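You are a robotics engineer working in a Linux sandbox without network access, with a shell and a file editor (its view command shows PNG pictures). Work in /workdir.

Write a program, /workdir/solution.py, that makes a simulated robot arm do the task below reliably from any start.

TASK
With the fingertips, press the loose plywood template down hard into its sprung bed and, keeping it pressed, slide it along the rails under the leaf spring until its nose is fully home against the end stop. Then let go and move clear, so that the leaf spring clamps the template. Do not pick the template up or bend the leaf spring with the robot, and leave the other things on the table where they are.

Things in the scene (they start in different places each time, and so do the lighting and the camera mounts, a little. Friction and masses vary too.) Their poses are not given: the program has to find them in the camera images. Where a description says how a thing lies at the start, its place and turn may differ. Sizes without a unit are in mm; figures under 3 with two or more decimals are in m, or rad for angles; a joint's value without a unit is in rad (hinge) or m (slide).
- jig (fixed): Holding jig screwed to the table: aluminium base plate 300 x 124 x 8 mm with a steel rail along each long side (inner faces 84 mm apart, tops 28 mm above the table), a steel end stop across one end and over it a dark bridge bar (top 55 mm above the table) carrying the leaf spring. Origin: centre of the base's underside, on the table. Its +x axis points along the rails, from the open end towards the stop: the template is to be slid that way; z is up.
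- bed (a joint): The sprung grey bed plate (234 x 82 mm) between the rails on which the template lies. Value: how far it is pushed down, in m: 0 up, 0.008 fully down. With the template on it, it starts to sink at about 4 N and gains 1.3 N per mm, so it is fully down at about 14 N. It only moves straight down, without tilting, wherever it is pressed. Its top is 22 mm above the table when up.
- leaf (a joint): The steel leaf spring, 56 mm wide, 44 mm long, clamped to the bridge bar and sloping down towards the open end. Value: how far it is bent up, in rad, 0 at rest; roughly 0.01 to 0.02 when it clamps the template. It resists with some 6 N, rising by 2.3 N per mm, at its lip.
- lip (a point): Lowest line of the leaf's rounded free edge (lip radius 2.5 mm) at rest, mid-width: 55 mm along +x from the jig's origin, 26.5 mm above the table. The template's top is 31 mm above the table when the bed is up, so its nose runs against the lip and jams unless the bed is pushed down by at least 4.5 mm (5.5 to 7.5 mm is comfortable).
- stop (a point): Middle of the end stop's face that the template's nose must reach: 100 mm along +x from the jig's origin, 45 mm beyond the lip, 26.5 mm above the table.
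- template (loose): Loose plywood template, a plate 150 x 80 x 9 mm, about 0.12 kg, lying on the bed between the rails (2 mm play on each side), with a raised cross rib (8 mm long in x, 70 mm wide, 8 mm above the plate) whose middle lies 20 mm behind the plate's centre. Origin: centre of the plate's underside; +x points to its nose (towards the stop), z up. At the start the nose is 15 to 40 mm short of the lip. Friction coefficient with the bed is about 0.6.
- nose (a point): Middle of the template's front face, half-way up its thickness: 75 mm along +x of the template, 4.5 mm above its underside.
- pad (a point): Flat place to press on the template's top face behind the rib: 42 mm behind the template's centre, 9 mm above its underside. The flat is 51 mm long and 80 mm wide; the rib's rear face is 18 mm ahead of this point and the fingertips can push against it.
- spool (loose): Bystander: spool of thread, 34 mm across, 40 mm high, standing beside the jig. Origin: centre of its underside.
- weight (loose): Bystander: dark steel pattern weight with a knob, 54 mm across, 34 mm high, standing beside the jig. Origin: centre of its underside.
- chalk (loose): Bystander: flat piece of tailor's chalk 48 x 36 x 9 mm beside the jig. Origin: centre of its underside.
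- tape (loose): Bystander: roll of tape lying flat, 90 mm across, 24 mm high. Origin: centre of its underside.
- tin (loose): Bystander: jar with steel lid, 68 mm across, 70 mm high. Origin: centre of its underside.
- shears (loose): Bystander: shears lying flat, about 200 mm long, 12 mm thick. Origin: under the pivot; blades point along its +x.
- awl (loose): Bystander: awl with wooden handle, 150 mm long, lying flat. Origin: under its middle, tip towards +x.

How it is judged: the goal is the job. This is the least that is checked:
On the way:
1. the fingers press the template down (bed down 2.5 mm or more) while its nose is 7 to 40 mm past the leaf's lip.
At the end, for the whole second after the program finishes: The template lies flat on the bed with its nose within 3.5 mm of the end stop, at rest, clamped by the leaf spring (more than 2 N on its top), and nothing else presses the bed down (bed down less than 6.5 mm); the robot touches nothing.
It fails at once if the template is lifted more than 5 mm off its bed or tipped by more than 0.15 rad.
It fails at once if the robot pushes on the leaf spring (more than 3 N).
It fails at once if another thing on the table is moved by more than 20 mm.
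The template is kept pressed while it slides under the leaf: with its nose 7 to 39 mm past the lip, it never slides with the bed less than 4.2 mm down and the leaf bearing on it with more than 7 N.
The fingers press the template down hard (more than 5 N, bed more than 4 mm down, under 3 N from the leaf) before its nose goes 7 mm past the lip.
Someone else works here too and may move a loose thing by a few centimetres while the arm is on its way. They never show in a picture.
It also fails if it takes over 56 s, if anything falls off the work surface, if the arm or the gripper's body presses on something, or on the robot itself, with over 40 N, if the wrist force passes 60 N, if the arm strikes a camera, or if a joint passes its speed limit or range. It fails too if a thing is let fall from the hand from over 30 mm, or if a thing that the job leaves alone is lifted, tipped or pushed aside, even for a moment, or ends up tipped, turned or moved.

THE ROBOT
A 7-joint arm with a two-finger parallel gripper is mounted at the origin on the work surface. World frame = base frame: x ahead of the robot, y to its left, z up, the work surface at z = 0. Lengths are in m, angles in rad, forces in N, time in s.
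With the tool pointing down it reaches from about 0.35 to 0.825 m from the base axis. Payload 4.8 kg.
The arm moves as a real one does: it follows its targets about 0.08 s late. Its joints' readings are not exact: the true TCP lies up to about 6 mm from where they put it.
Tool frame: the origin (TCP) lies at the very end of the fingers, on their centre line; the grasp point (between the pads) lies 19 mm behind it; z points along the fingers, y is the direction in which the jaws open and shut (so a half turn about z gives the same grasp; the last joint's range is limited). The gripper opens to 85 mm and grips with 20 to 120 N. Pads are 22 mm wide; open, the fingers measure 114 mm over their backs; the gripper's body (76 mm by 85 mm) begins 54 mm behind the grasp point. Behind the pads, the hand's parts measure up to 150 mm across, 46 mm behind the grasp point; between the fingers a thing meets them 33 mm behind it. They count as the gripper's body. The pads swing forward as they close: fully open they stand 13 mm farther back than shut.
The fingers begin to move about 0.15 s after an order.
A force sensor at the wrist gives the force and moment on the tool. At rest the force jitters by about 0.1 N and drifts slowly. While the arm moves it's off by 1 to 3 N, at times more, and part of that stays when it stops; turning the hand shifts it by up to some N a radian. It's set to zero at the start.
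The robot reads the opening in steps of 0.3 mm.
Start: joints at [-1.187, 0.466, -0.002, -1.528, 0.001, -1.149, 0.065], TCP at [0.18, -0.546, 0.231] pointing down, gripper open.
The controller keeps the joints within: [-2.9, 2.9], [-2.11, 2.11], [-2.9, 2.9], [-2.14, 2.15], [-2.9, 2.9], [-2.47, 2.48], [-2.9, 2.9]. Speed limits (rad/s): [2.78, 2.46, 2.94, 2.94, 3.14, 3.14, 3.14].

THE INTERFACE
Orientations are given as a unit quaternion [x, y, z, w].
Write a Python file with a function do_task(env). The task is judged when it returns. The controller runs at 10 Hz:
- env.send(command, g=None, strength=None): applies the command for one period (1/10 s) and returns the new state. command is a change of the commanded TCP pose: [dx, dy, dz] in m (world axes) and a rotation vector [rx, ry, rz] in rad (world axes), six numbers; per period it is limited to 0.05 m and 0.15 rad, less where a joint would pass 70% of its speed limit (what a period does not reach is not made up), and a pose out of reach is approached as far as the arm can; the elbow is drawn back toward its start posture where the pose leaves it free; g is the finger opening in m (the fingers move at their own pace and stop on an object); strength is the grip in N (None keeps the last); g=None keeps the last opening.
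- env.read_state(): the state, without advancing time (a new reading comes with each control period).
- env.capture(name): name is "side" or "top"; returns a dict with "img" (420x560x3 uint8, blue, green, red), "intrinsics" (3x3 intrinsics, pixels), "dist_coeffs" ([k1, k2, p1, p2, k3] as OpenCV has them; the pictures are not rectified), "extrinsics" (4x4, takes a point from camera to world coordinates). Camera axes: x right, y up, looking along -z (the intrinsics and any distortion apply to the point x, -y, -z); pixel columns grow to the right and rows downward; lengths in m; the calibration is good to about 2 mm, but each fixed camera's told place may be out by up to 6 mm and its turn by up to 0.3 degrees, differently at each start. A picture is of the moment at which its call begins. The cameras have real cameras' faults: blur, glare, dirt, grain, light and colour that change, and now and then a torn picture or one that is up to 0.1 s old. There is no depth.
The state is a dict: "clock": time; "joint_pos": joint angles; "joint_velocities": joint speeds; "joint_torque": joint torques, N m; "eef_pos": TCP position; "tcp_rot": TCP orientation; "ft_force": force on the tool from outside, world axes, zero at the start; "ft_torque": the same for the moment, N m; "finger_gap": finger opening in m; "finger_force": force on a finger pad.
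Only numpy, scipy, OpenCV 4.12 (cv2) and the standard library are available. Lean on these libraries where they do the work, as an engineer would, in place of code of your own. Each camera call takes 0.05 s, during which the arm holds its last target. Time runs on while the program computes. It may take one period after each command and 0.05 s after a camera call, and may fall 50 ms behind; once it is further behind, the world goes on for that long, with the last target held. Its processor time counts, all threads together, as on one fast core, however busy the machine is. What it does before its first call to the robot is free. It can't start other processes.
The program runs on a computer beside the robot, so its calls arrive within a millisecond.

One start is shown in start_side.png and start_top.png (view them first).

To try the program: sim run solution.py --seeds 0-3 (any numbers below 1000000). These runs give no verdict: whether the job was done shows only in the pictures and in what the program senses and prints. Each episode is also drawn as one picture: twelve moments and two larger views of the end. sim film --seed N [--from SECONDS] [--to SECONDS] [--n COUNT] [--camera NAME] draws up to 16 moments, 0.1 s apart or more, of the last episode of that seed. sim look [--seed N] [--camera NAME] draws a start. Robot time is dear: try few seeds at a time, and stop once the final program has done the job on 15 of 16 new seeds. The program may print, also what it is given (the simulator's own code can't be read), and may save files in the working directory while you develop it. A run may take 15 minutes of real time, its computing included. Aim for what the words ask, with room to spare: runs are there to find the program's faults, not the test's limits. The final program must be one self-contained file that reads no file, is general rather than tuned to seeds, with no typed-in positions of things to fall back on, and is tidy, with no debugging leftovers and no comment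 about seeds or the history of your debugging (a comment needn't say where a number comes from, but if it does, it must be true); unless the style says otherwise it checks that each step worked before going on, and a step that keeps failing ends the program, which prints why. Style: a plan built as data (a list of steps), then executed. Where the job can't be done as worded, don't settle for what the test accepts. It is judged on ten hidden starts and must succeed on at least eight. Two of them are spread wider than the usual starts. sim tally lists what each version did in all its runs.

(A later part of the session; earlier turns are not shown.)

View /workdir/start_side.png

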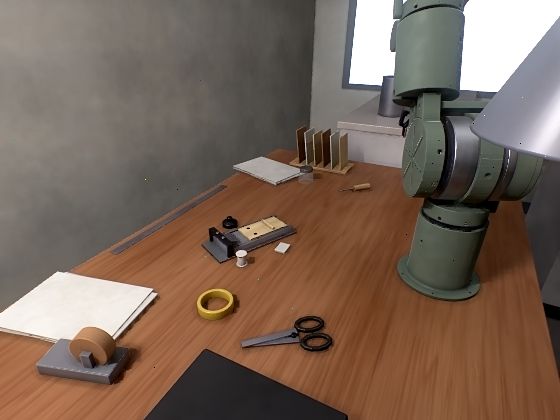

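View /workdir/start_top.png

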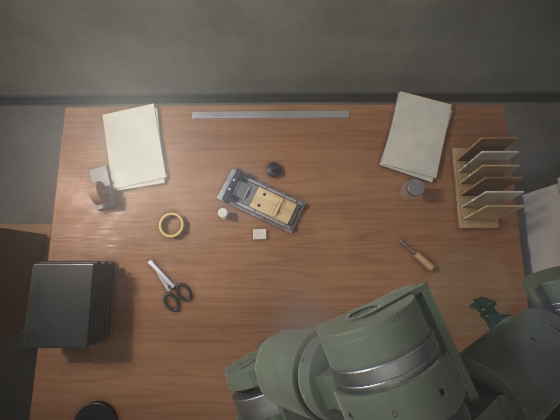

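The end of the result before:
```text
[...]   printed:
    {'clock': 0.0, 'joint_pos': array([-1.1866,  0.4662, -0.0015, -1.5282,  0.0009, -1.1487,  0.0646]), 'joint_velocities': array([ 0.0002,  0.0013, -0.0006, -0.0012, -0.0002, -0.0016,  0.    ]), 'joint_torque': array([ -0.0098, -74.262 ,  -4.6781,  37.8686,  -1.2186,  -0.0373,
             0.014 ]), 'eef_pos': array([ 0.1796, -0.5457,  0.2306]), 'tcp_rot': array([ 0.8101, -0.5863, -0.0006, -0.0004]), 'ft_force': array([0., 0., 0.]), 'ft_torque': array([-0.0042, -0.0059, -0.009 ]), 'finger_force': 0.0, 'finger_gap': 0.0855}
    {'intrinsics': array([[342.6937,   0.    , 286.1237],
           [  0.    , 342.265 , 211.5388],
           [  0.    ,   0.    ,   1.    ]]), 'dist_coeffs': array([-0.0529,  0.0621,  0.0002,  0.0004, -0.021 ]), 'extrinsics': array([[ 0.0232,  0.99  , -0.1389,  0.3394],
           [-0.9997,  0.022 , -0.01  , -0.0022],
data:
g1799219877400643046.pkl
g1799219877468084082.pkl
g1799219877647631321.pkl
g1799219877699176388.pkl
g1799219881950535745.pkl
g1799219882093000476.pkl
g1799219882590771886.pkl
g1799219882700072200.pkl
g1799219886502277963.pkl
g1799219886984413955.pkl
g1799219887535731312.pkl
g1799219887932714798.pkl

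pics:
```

```bash
cd /workdir; cat > m.py <<'E'
import pickle,glob,cv2,numpy as np
D=[pickle.load(open(f,'rb')) for f in sorted(glob.glob('data/g*.pkl'))]
for c in('top','side'):
    cv2.imwrite(c+'.png',np.vstack([np.hstack([d[c][0]['img'] for d in D[i:i+4]]) for i in range(0,12,4)]))
E
python3 m.py
```

View /workdir/top.png

View /workdir/side.png

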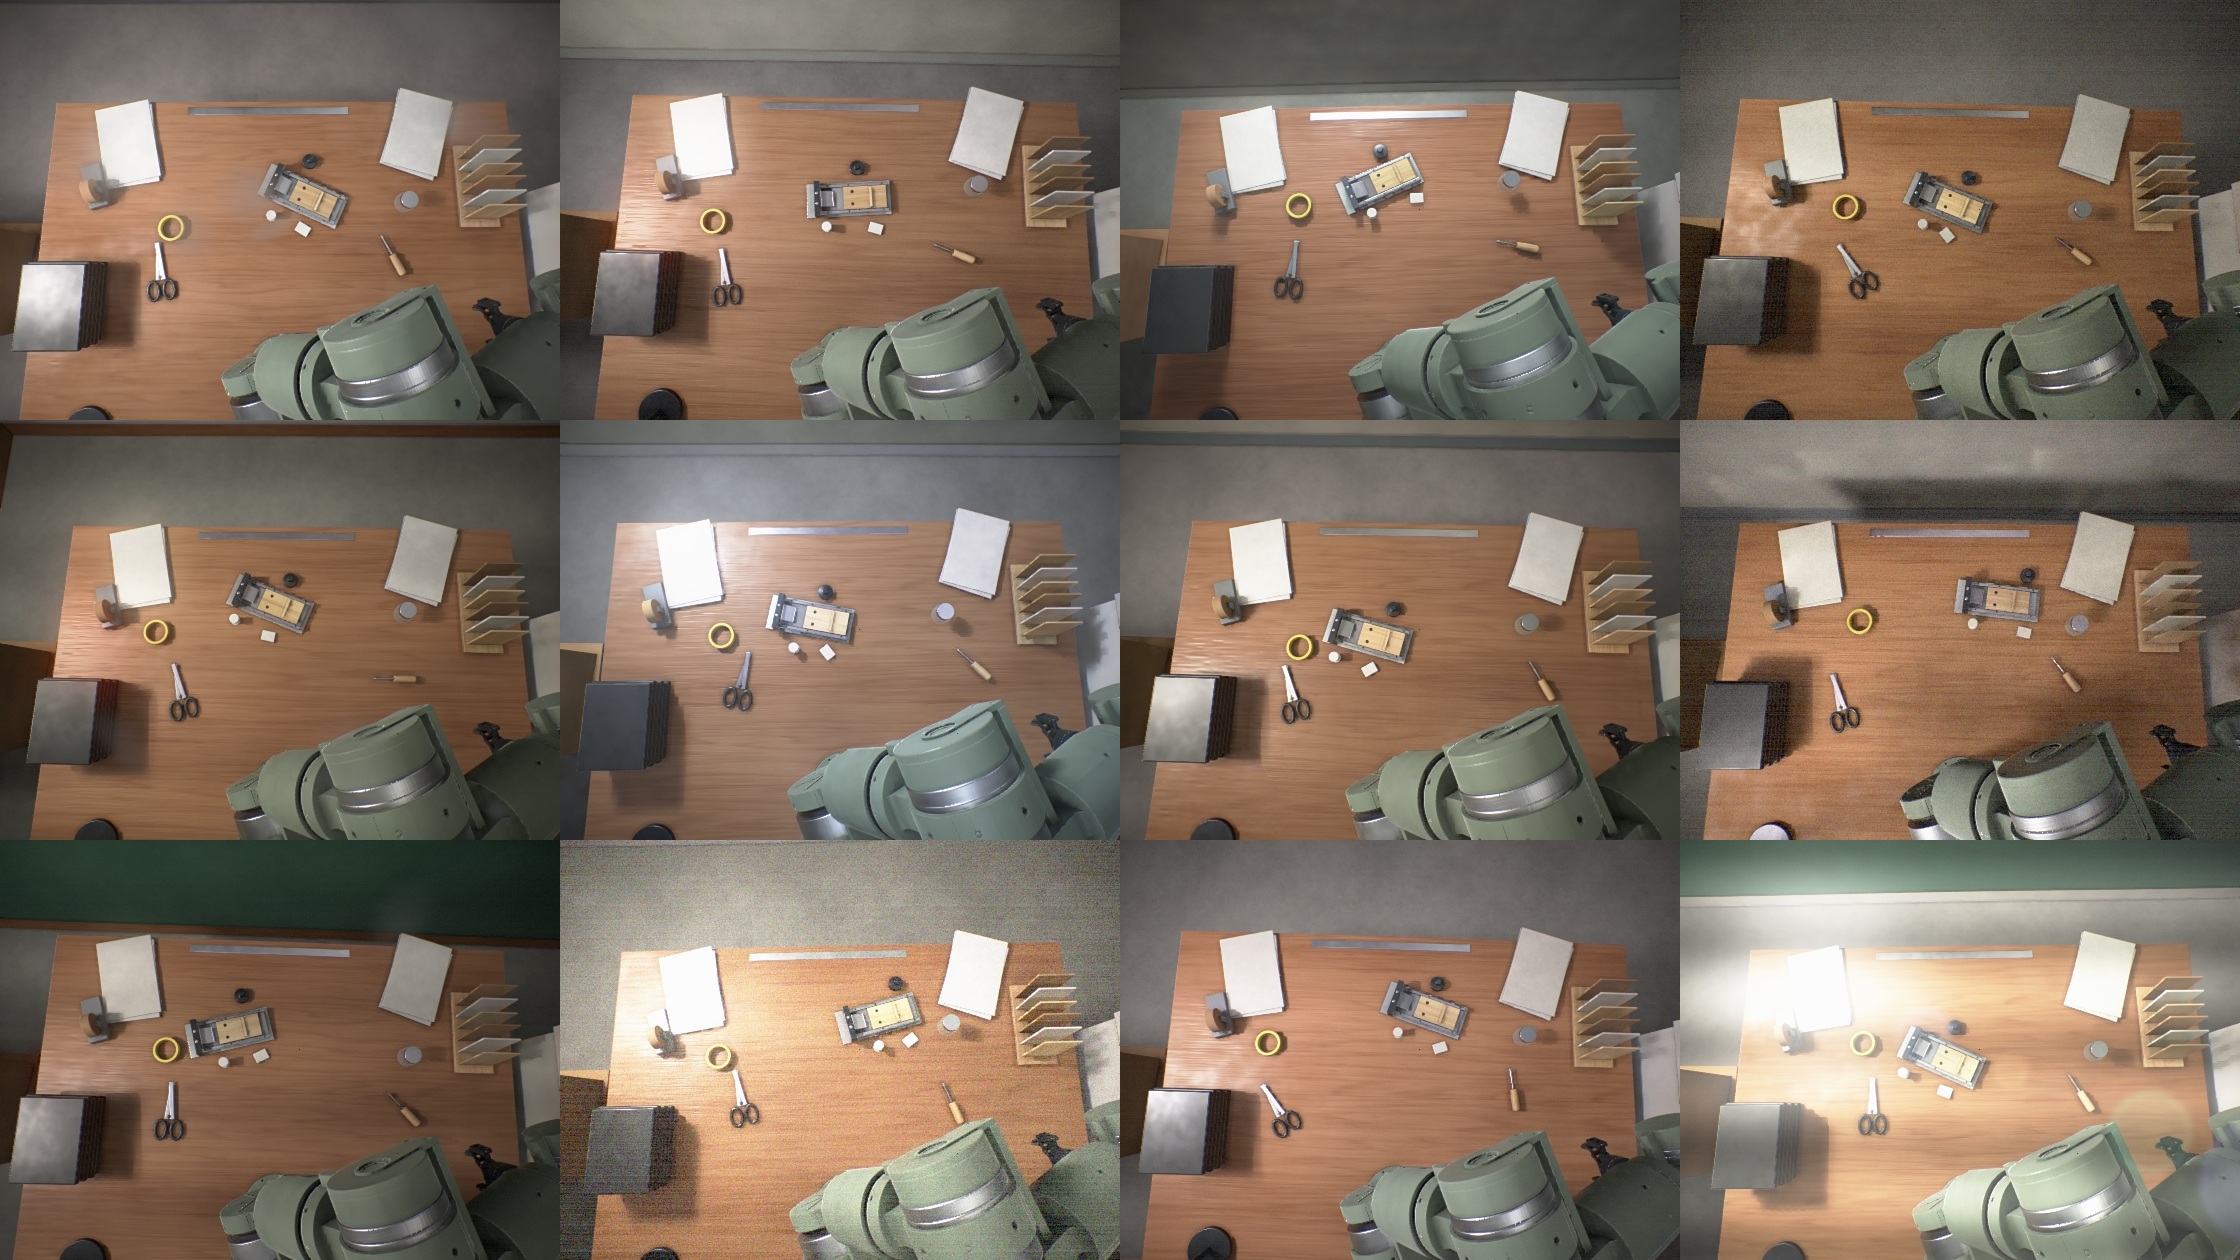

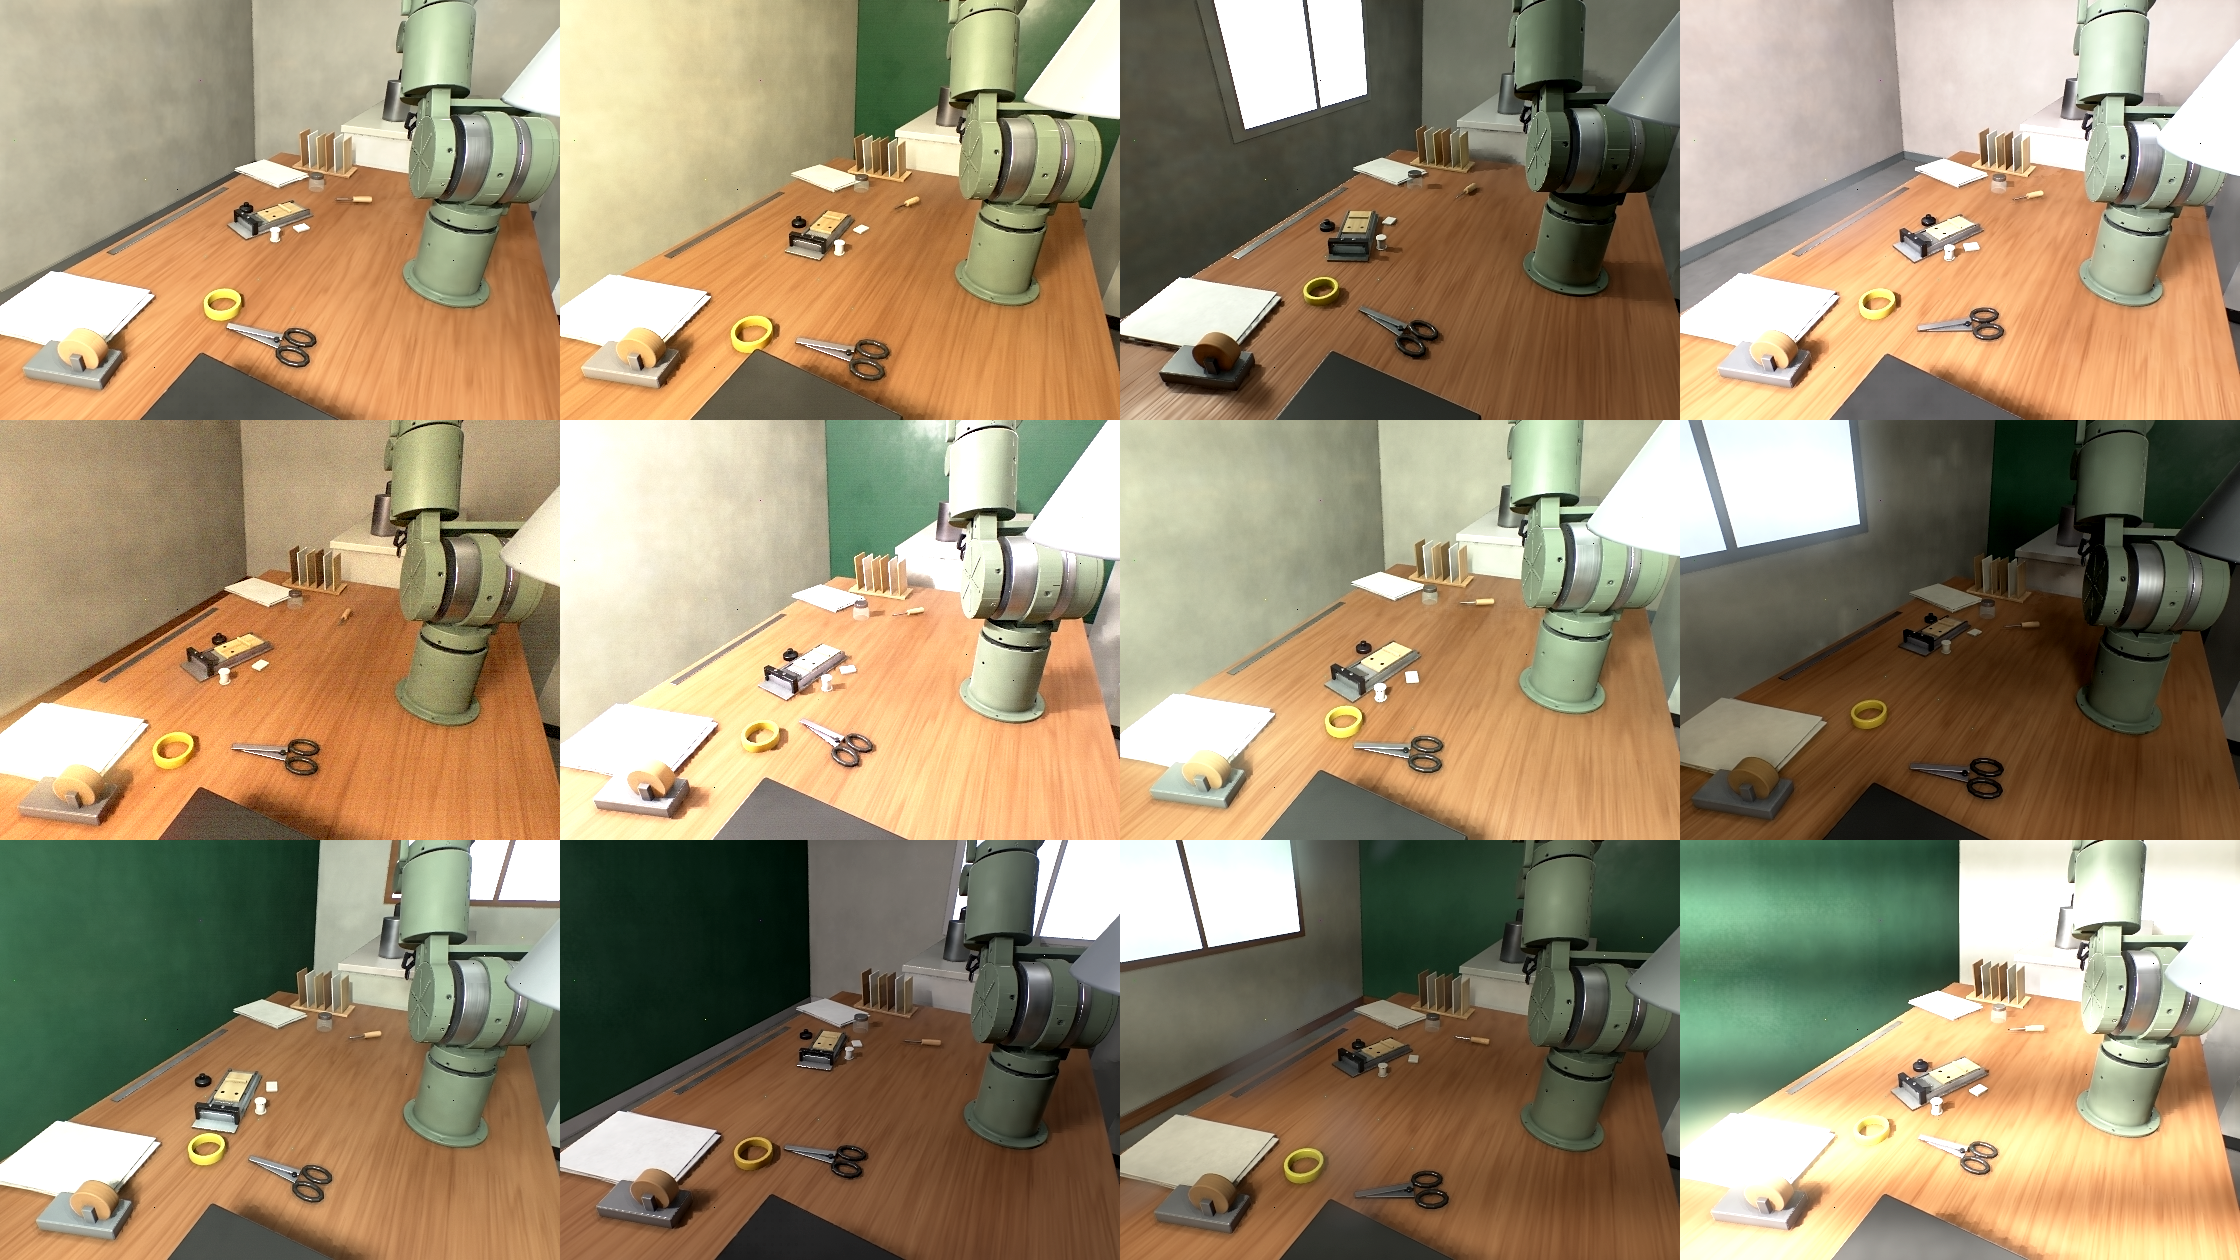

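```bash
cd /workdir; cat > v0.py <<'E'
import pickle,glob,cv2,numpy as np,time
D=[pickle.load(open(f,'rb')) for f in sorted(glob.glob('data/g*.pkl'))]
def project(c,P):
    T=np.linalg.inv(c['extrinsics']);p=P@T[:3,:3].T+T[:3,3]
    x=p[...,0]/-p[...,2];y=p[...,1]/p[...,2];k1,k2,p1,p2,k3=c['dist_coeffs'];r=x*x+y*y
    g=1+r*(k1+r*(k2+r*k3));K=c['intrinsics']
    return np.stack([K[0,0]*(x*g+2*p1*x*y+p2*(r+2*x*x))+K[0,2],K[1,1]*(y*g+p1*(r+2*y*y)+2*p2*x*y)+K[1,2]],-1).astype(np.float32)
def ortho(c,img,pose,xs,ys,z):
    X,Y=np.meshgrid(xs,ys);co,s=np.cos(pose[2]),np.sin(pose[2])
    P=np.stack([pose[0]+co*X-s*Y,pose[1]+s*X+co*Y,X*0+z],-1)
    return cv2.remap(img,project(c,P),None,cv2.INTER_CUBIC)
def feat(im):
    l=np.log(im+8);return np.dstack([l.mean(2)*.5,l[...,2]-l[...,0]])
def model(yaw,res):
    a=np.arange(-45,46)*res;X,Y=np.meshgrid(a,a);c,s=np.cos(yaw),np.sin(yaw);u=c*X+s*Y;v=-s*X+c*Y
    m=np.zeros(X.shape+(2,),np.float32)
    m[(abs(u)<.15)&(abs(v)<.062)]=(-.1,-.6)
    m[(abs(u+.048)<.075)&(abs(v)<.04)]=(.2,0)
    m[(abs(u-.11)<.012)&(abs(v)<.06)]=(-.3,-.6)
    k=(abs(u)<.166)&(abs(v)<.078)
    m-=m[k].mean(0);m[~k]=0
    return m
if __name__=='__main__':
  out=[];poses=[]
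  for d in D:
    t=time.time()
    c=d['top'][0];im=np.median([x['img'] for x in d['top']],0).astype(np.float32)
    xs=np.arange(.15,1.0,.004);ys=np.arange(-.6,.6,.004)
    f=feat(np.clip(ortho(c,im,(0,0,0),xs,ys,.025),0,255)).astype(np.float32)
    R=[]
    for yaw in np.radians(np.arange(0,360,3)):
        r=cv2.matchTemplate(f,model(yaw,.004),cv2.TM_CCOEFF_NORMED);_,m,_,l=cv2.minMaxLoc(r);R.append((m,xs[l[0]+45],ys[l[1]+45],yaw))
    b=max(R);o=max(r for r in R if abs(np.angle(np.exp(1j*(r[3]-b[3]))))>.6);print(np.round(b,3),np.round(o,3),time.time()-t);poses.append(b[1:])
    row=[]
    for n in('top','side'):
        im=np.median([x['img'] for x in d[n]],0).astype(np.uint8)
        row.append(ortho(d[n][0],im,b[1:],np.arange(-.18,.18,.00067),np.arange(.085,-.085,-.00067),.031))
    out.append(np.hstack(row))
  pickle.dump(poses,open('poses.pkl','wb'))
  cv2.imwrite('z.png',np.vstack([np.hstack(out[i:i+2]) for i in range(0,12,2)]))
E
python3 v0.py
```

View /workdir/z.png

```text
[ 0.473  0.59  -0.072  1.1  ] [0.342 0.674 0.088 4.189] 0.5548005104064941
[0.522 0.554 0.    1.623] [0.414 0.546 0.172 4.765] 0.5901672840118408
[0.491 0.634 0.092 1.99 ] [0.341 0.566 0.256 5.079] 0.5524370670318604
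[0.537 0.566 0.052 1.204] [0.396 0.634 0.216 4.294] 0.5231835842132568
[0.543 0.634 0.064 1.204] [0.413 0.698 0.228 4.346] 0.48961615562438965
[0.469 0.566 0.108 1.361] [0.341 0.666 0.176 2.932] 0.5411176681518555
[0.533 0.506 0.14  1.309] [0.338 0.614 0.204 2.88 ] 0.5817923545837402
[ 0.476  0.646 -0.124  1.466] [0.394 0.666 0.052 4.608] 0.5906999111175537
[0.482 0.59  0.184 1.833] [0.329 0.486 0.244 0.262] 0.567415714263916
[ 0.41   0.658 -0.128  1.833] [0.376 0.614 0.044 4.974] 0.5517270565032959
[ 0.54   0.658 -0.08   1.257] [0.413 0.706 0.088 4.451] 0.5709199905395508
[0.384 0.506 0.096 1.152] [0.313 0.578 0.252 4.294] 0.5491948127746582
```

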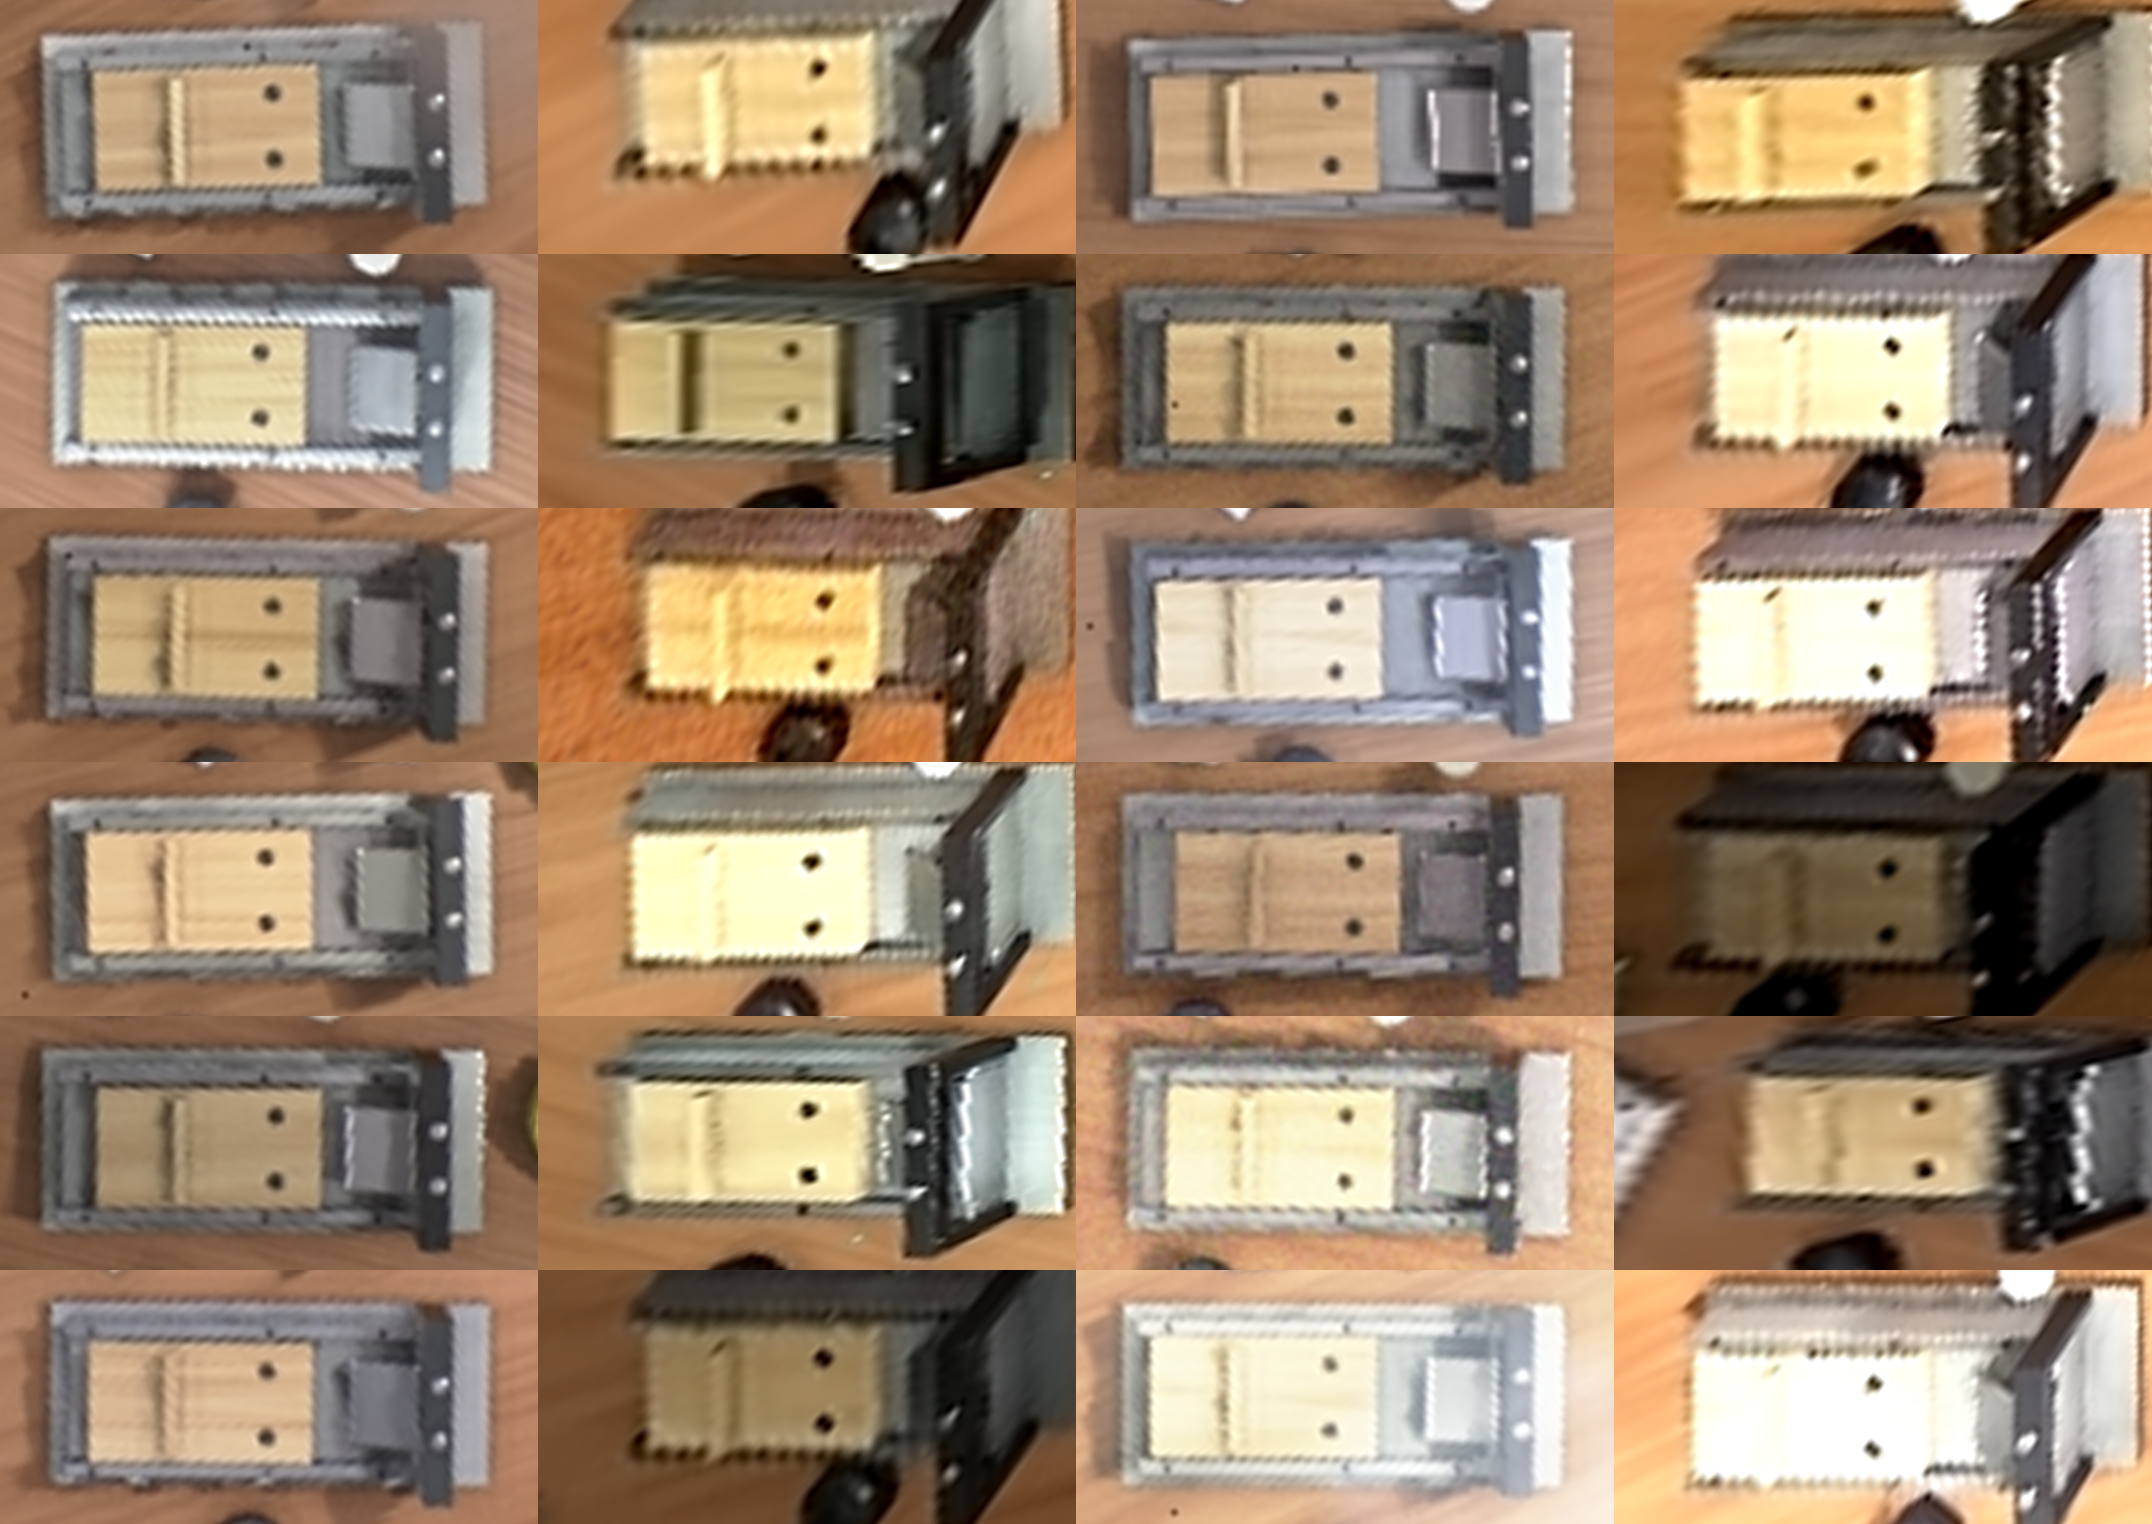

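```bash
cd /workdir; cat > vis.py <<'E'
"""Press the plywood template into its sprung bed and slide it home under the leaf spring.

The cameras find the jig and the template; the wrist force finds the template's top, the
depth of the press and the end stop. The job is the list PLAN, run by do_task.
Units are m, rad, N and s. "Along" is the jig's +x, "across" its +y.
"""
from collections import namedtuple
from dataclasses import dataclass

import cv2
import numpy as np
from scipy.ndimage import map_coordinates
from scipy.optimize import least_squares, minimize
from scipy.spatial.transform import Rotation

# The jig, in its own frame.
BASE_HALF = (0.150, 0.062)
BASE_MID_Z = 0.004
BRIDGE_X = 0.110
BED_REAR_X = -0.134
STOP_X = 0.100

# The template, in its own frame (heights above the table).
PLATE_HALF = (0.075, 0.040)
PLATE_TOP_Z = 0.031
CLAMPED_TOP_Z = 0.028
HOLE_X, HOLE_Y, HOLE_RADIUS = 0.0445, 0.022, 0.0055
RIB_REAR_X = -0.024
HOME_X = STOP_X - PLATE_HALF[0]

# Vision.
SEARCH_X, SEARCH_Y = (0.15, 1.0), (-0.6, 0.6)
COARSE, FINE = 0.005, 0.001
MIN_MATCH = 0.55


class StepFailed(Exception):
    """A step did not have the effect it should have had."""


@dataclass(frozen=True)
class Frame:
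    """A frame standing on the table."""
    x: float = 0.0
    y: float = 0.0
    yaw: float = 0.0

    @property
    def axes(self):
        c, s = np.cos(self.yaw), np.sin(self.yaw)
        return np.array([[c, -s, 0.0], [s, c, 0.0], [0.0, 0.0, 1.0]])

    def to_world(self, along, across, z):
        local = np.stack(np.broadcast_arrays(along, across, z), axis=-1)
        return local @ self.axes.T + (self.x, self.y, 0.0)

    def to_local(self, point):
        return (point - np.array([self.x, self.y, 0.0])) @ self.axes


# ---------------------------------------------------------------- vision

class View:
    """The median of a few pictures from one camera, which removes grain and torn frames."""

    def __init__(self, env, name, count=5):
        shots = [env.capture(name) for _ in range(count)]
        image = np.median([shot["img"] for shot in shots], axis=0).astype(np.float32)
        log = np.log(image + 8.0)
        self.brightness = log.mean(axis=2)
        self.warmth = log[..., 2] - log[..., 0]  # high on wood, low on metal
        self.matrix = np.array(shots[0]["intrinsics"], float)
        self.distortion = np.array(shots[0]["dist_coeffs"], float)
        to_camera = np.diag([1.0, -1.0, -1.0, 1.0]) @ np.linalg.inv(shots[0]["extrinsics"])
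        self.rvec = cv2.Rodrigues(to_camera[:3, :3])[0]
        self.tvec = to_camera[:3, 3].copy()

    def project(self, points):
        pixels = cv2.projectPoints(points.reshape(-1, 3), self.rvec, self.tvec, self.matrix, self.distortion)[0]
        return pixels.reshape(points.shape[:-1] + (2,))

    def rectify(self, frame, along, across, z):
        """Brightness and warmth on a level grid; columns run along, rows across."""
        pixels = self.project(frame.to_world(*np.meshgrid(along, across), z)).astype(np.float32)
        channels = np.dstack([self.brightness, self.warmth])
        return cv2.remap(channels, pixels, None, cv2.INTER_LINEAR, borderMode=cv2.BORDER_REPLICATE)


def span(low, high, step):
    return np.arange(low, high + step / 2, step)


def best_match(image, pattern):
    """Score, column and row of the best normalised correlation."""
    scores = cv2.matchTemplate(image, pattern.astype(np.float32), cv2.TM_CCOEFF_NORMED)
    _, score, _, (column, row) = cv2.minMaxLoc(scores)
    return score, column, row


def jig_candidates(view, count=6):
    """Rough poses of things like a grey plate with a pale inlay and a dark bar, best first."""
    xs, ys = span(*SEARCH_X, COARSE), span(*SEARCH_Y, COARSE)
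    table = view.rectify(Frame(), xs, ys, PLATE_TOP_Z) * np.float32([0.5, 1.0])
    grid = span(-0.18, 0.18, COARSE)
    found = []
    for yaw in np.radians(np.arange(0, 360, 5)):
        local = Frame(yaw=-yaw).to_world(*np.meshgrid(grid, grid), 0.0)
        along, across = local[..., 0], np.abs(local[..., 1])
        pattern = np.zeros(along.shape + (2,))
        pattern[(np.abs(along) < BASE_HALF[0]) & (across < BASE_HALF[1])] = (-0.1, -0.6)
        pattern[(np.abs(along + 0.048) < PLATE_HALF[0]) & (across < PLATE_HALF[1])] = (0.2, 0.0)
        pattern[(np.abs(along - BRIDGE_X) < 0.012) & (across < BASE_HALF[1])] = (-0.3, -0.6)
        near = (np.abs(along) < BASE_HALF[0] + 0.016) & (across < BASE_HALF[1] + 0.016)
        pattern[near] -= pattern[near].mean(axis=0)
        score, column, row = best_match(table, pattern)
        found.append((score, Frame(xs[column] - grid[0], ys[row] - grid[0], yaw)))
    return [frame for _, frame in sorted(found, key=lambda item: -item[0])[:count]]


def fit_jig(view, rough):
    """Refine a pose until the base plate's outline lies on the step from metal to wood."""
    length, width = BASE_HALF
    along, across = span(-0.14, 0.14, 0.004), span(-0.052, 0.052, 0.004)

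    def outline(margin):
        sides = [np.column_stack([along, np.full_like(along, s * (width + margin))]) for s in (-1, 1)]
        ends = [np.column_stack([np.full_like(across, s * (length + margin)), across]) for s in (-1, 1)]
        return np.vstack(sides + ends).T

    def warmth(frame, points):
        pixels = view.project(frame.to_world(*points, BASE_MID_Z))
        return map_coordinates(view.warmth, pixels.T[::-1], order=1, mode="nearest").mean()

    pose = np.array([rough.x, rough.y, rough.yaw])
    for band in (0.008, 0.003):
        inside, outside = outline(-band), outline(band)
        simplex = pose + np.vstack([np.zeros(3), np.diag([band, band, band / length])])
        pose = minimize(lambda p: warmth(Frame(*p), inside) - warmth(Frame(*p), outside), pose,
                        method="Nelder-Mead", options={"initial_simplex": simplex, "xatol": 2e-4}).x
    return Frame(*pose)


Sighting = namedtuple("Sighting", "score along across")


def find_holes(view, jig):
    """The template's centre in the jig's frame, from the two dark holes near its nose."""
    along, across = span(-0.085, 0.065, FINE), span(-0.062, 0.062, FINE)
    u, v = np.meshgrid(span(-0.016, 0.016, FINE), span(-0.034, 0.034, FINE))
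    pattern = cv2.GaussianBlur((np.hypot(u, np.abs(v) - HOLE_Y) > HOLE_RADIUS).astype(np.float32), None, 2.0)
    brightness = view.rectify(jig, along, across, PLATE_TOP_Z)[..., 0]
    score, column, row = best_match(np.ascontiguousarray(brightness), pattern)
    return Sighting(score, along[column] - u.min() - HOLE_X, across[row] - v.min())


def find_tail(view, jig):
    """The template's centre in the jig's frame, from its rear end, which the leaf never hides."""
    along, across = span(-0.17, 0.02, FINE), span(-0.058, 0.058, FINE)
    u, v = np.meshgrid(span(-0.015, 0.040, FINE), span(-0.050, 0.050, FINE))
    plate = cv2.GaussianBlur(((u > -FINE / 2) & (np.abs(v) < PLATE_HALF[1])).astype(np.float32), None, 2.0)
    score, column, row = best_match(view.rectify(jig, along, across, CLAMPED_TOP_Z), np.dstack([plate, plate]))
    return Sighting(score, along[column] - u.min() + PLATE_HALF[0], across[row] - v.min())
E
cat > t.py <<'E'
import pickle,glob,time,sys
from vis import *
class Env:
    def __init__(s,d):s.d=d;s.i=0
    def capture(s,n):s.i+=1;return s.d[n][s.i%3]
out=[]
for f in sorted(glob.glob('data/g*.pkl')):
    e=Env(pickle.load(open(f,'rb')));t=time.process_time()
    top,side=View(e,'top'),View(e,'side')
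    C=jig_candidates(top);t1=time.process_time()
    J=[fit_jig(top,c) for c in C];H=[find_holes(top,j) for j in J]
    print(np.round([(j.x,j.y,j.yaw,h.score) for j,h in zip(J,H)],4).tolist()[:6:2],np.round([h.score for h in H],2))
    j=J[0];print('   ',np.round(H[0],4),np.round(find_tail(top,j),4),np.round(find_holes(side,j),4),round(t1-t,2),round(time.process_time()-t1,2))
    im=np.hstack([np.clip(np.exp(v.rectify(j,span(-.17,.17,.0005),span(-.08,.08,.0005),z)[...,0]),0,255) for v,z in((top,.004),)]).astype(np.uint8)
    im=cv2.cvtColor(im,8);cv2.rectangle(im,(40,36),(640,284),(0,0,255));out.append(im)
cv2.imwrite('z.png',np.vstack([np.hstack(out[i:i+3]) for i in range(0,12,3)]))
E
python3 t.py
```

View /workdir/z.png

```text
[[0.5891, -0.0748, 1.1307, 0.9794], [0.5891, -0.0748, 1.1307, 0.9792], [0.6711, 0.095, 4.2586, 0.345]] [0.98 0.98 0.98 0.98 0.34 0.34]
    [ 0.9794 -0.0385  0.001 ] [ 0.8504 -0.038   0.002 ] [ 0.9466 -0.0335  0.017 ] 0.36 0.21
[[0.5574, 0.0037, 1.6453, 0.9758], [0.5574, 0.0037, 1.6454, 0.9758], [0.5452, 0.1706, 4.7778, 0.345]] [0.98 0.98 0.98 0.34 0.34 0.35]
    [ 0.9758 -0.0575  0.    ] [ 0.8657 -0.057   0.    ] [ 0.9259 -0.0595 -0.002 ] 0.35 0.22
[[0.6366, 0.0947, 1.9744, 0.9692], [0.6367, 0.0947, 1.974, 0.9696], [0.6367, 0.0947, 1.9742, 0.9695]] [0.97 0.97 0.97 0.97 0.97 0.44]
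    [ 0.9692 -0.0515  0.001 ] [ 0.7438 -0.05    0.004 ] [ 0.9496 -0.0565  0.003 ] 0.33 0.19
[[0.5684, 0.0516, 1.1966, 0.9736], [0.5683, 0.0516, 1.1965, 0.9734], [0.6369, 0.2266, 4.3427, 0.4035]] [0.97 0.97 0.97 0.97 0.4  0.4 ]
    [ 0.9736 -0.0445  0.    ] [ 0.8557 -0.045   0.001 ] [ 0.9591 -0.0385  0.004 ] 0.39 0.22
[[0.6367, 0.0653, 1.1839, 0.9395], [0.6367, 0.0653, 1.1839, 0.9395], [0.7059, 0.2391, 4.3422, 0.3544]] [0.94 0.94 0.94 0.94 0.35 0.35]
    [ 0.9395 -0.0445  0.    ] [ 0.8758 -0.044  -0.001 ] [ 0.9425 -0.0355  0.003 ] 0.37 0.24
[[0.5702, 0.1147, 1.3703, 0.9712], [0.5702, 0.1147, 1.3704, 0.9711], [0.6727, 0.1854, 2.9518, 0.3676]] [0.97 0.97 0.97 0.97 0.37 0.37]
    [ 0.9712 -0.0585  0.    ] [ 0.8276 -0.058  -0.001 ] [ 0.9428 -0.0575 -0.001 ] 0.36 0.22
[[0.5092, 0.1456, 1.3198, 0.9816], [0.5091, 0.1456, 1.3198, 0.9816], [0.5092, 0.1456, 1.32, 0.9815]] [0.98 0.98 0.98 0.98 0.98 0.29]
    [ 0.9816 -0.0525  0.001 ] [ 0.8282 -0.053   0.001 ] [ 0.956  -0.0475 -0.002 ] 0.36 0.2
[[0.6492, -0.1279, 1.4608, 0.9656], [0.672, 0.0632, 4.5842, 0.3398], [0.672, 0.0631, 4.5846, 0.3397]] [0.97 0.97 0.34 0.34 0.34 0.34]
    [ 0.9656 -0.0345  0.    ] [ 0.8528 -0.035   0.001 ] [ 0.9745 -0.0375 -0.005 ] 0.31 0.21
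[[0.5944, 0.1831, 1.8271, 0.9748], [0.5944, 0.1831, 1.8272, 0.9748], [0.5944, 0.1831, 1.8272, 0.9748]] [0.97 0.97 0.97 0.97 0.97 0.32]
    [ 0.9748 -0.0385  0.    ] [ 0.8535 -0.037   0.    ] [ 0.9667 -0.0415  0.004 ] 0.32 0.2
[[0.6631, -0.1289, 1.8159, 0.9507], [0.6631, -0.1289, 1.8161, 0.9505], [0.6446, -0.0545, 4.9545, 0.365]] [0.95 0.95 0.95 0.4  0.36 0.4 ]
    [ 0.9507 -0.0425  0.001 ] [ 0.7912 -0.043   0.    ] [ 0.9093 -0.0155  0.009 ] 0.37 0.23
[[0.6622, -0.0804, 1.2468, 0.9643], [0.6621, -0.0804, 1.247, 0.9648], [0.7221, 0.0899, 4.3635, 0.3766]] [0.96 0.97 0.96 0.96 0.38 0.38]
    [ 0.9643 -0.0465 -0.001 ] [ 0.9066 -0.047  -0.001 ] [ 0.9718 -0.0345  0.008 ] 0.34 0.21
[[0.5079, 0.0971, 1.1429, 0.9671], [0.5079, 0.097, 1.1429, 0.967], [0.5795, 0.255, 4.2881, 0.3613]] [0.97 0.97 0.97 0.36 0.36 0.36]
    [ 0.9671 -0.0565  0.001 ] [ 0.6441 -0.056   0.002 ] [ 0.95   -0.0525 -0.012 ] 0.33 0.22
```

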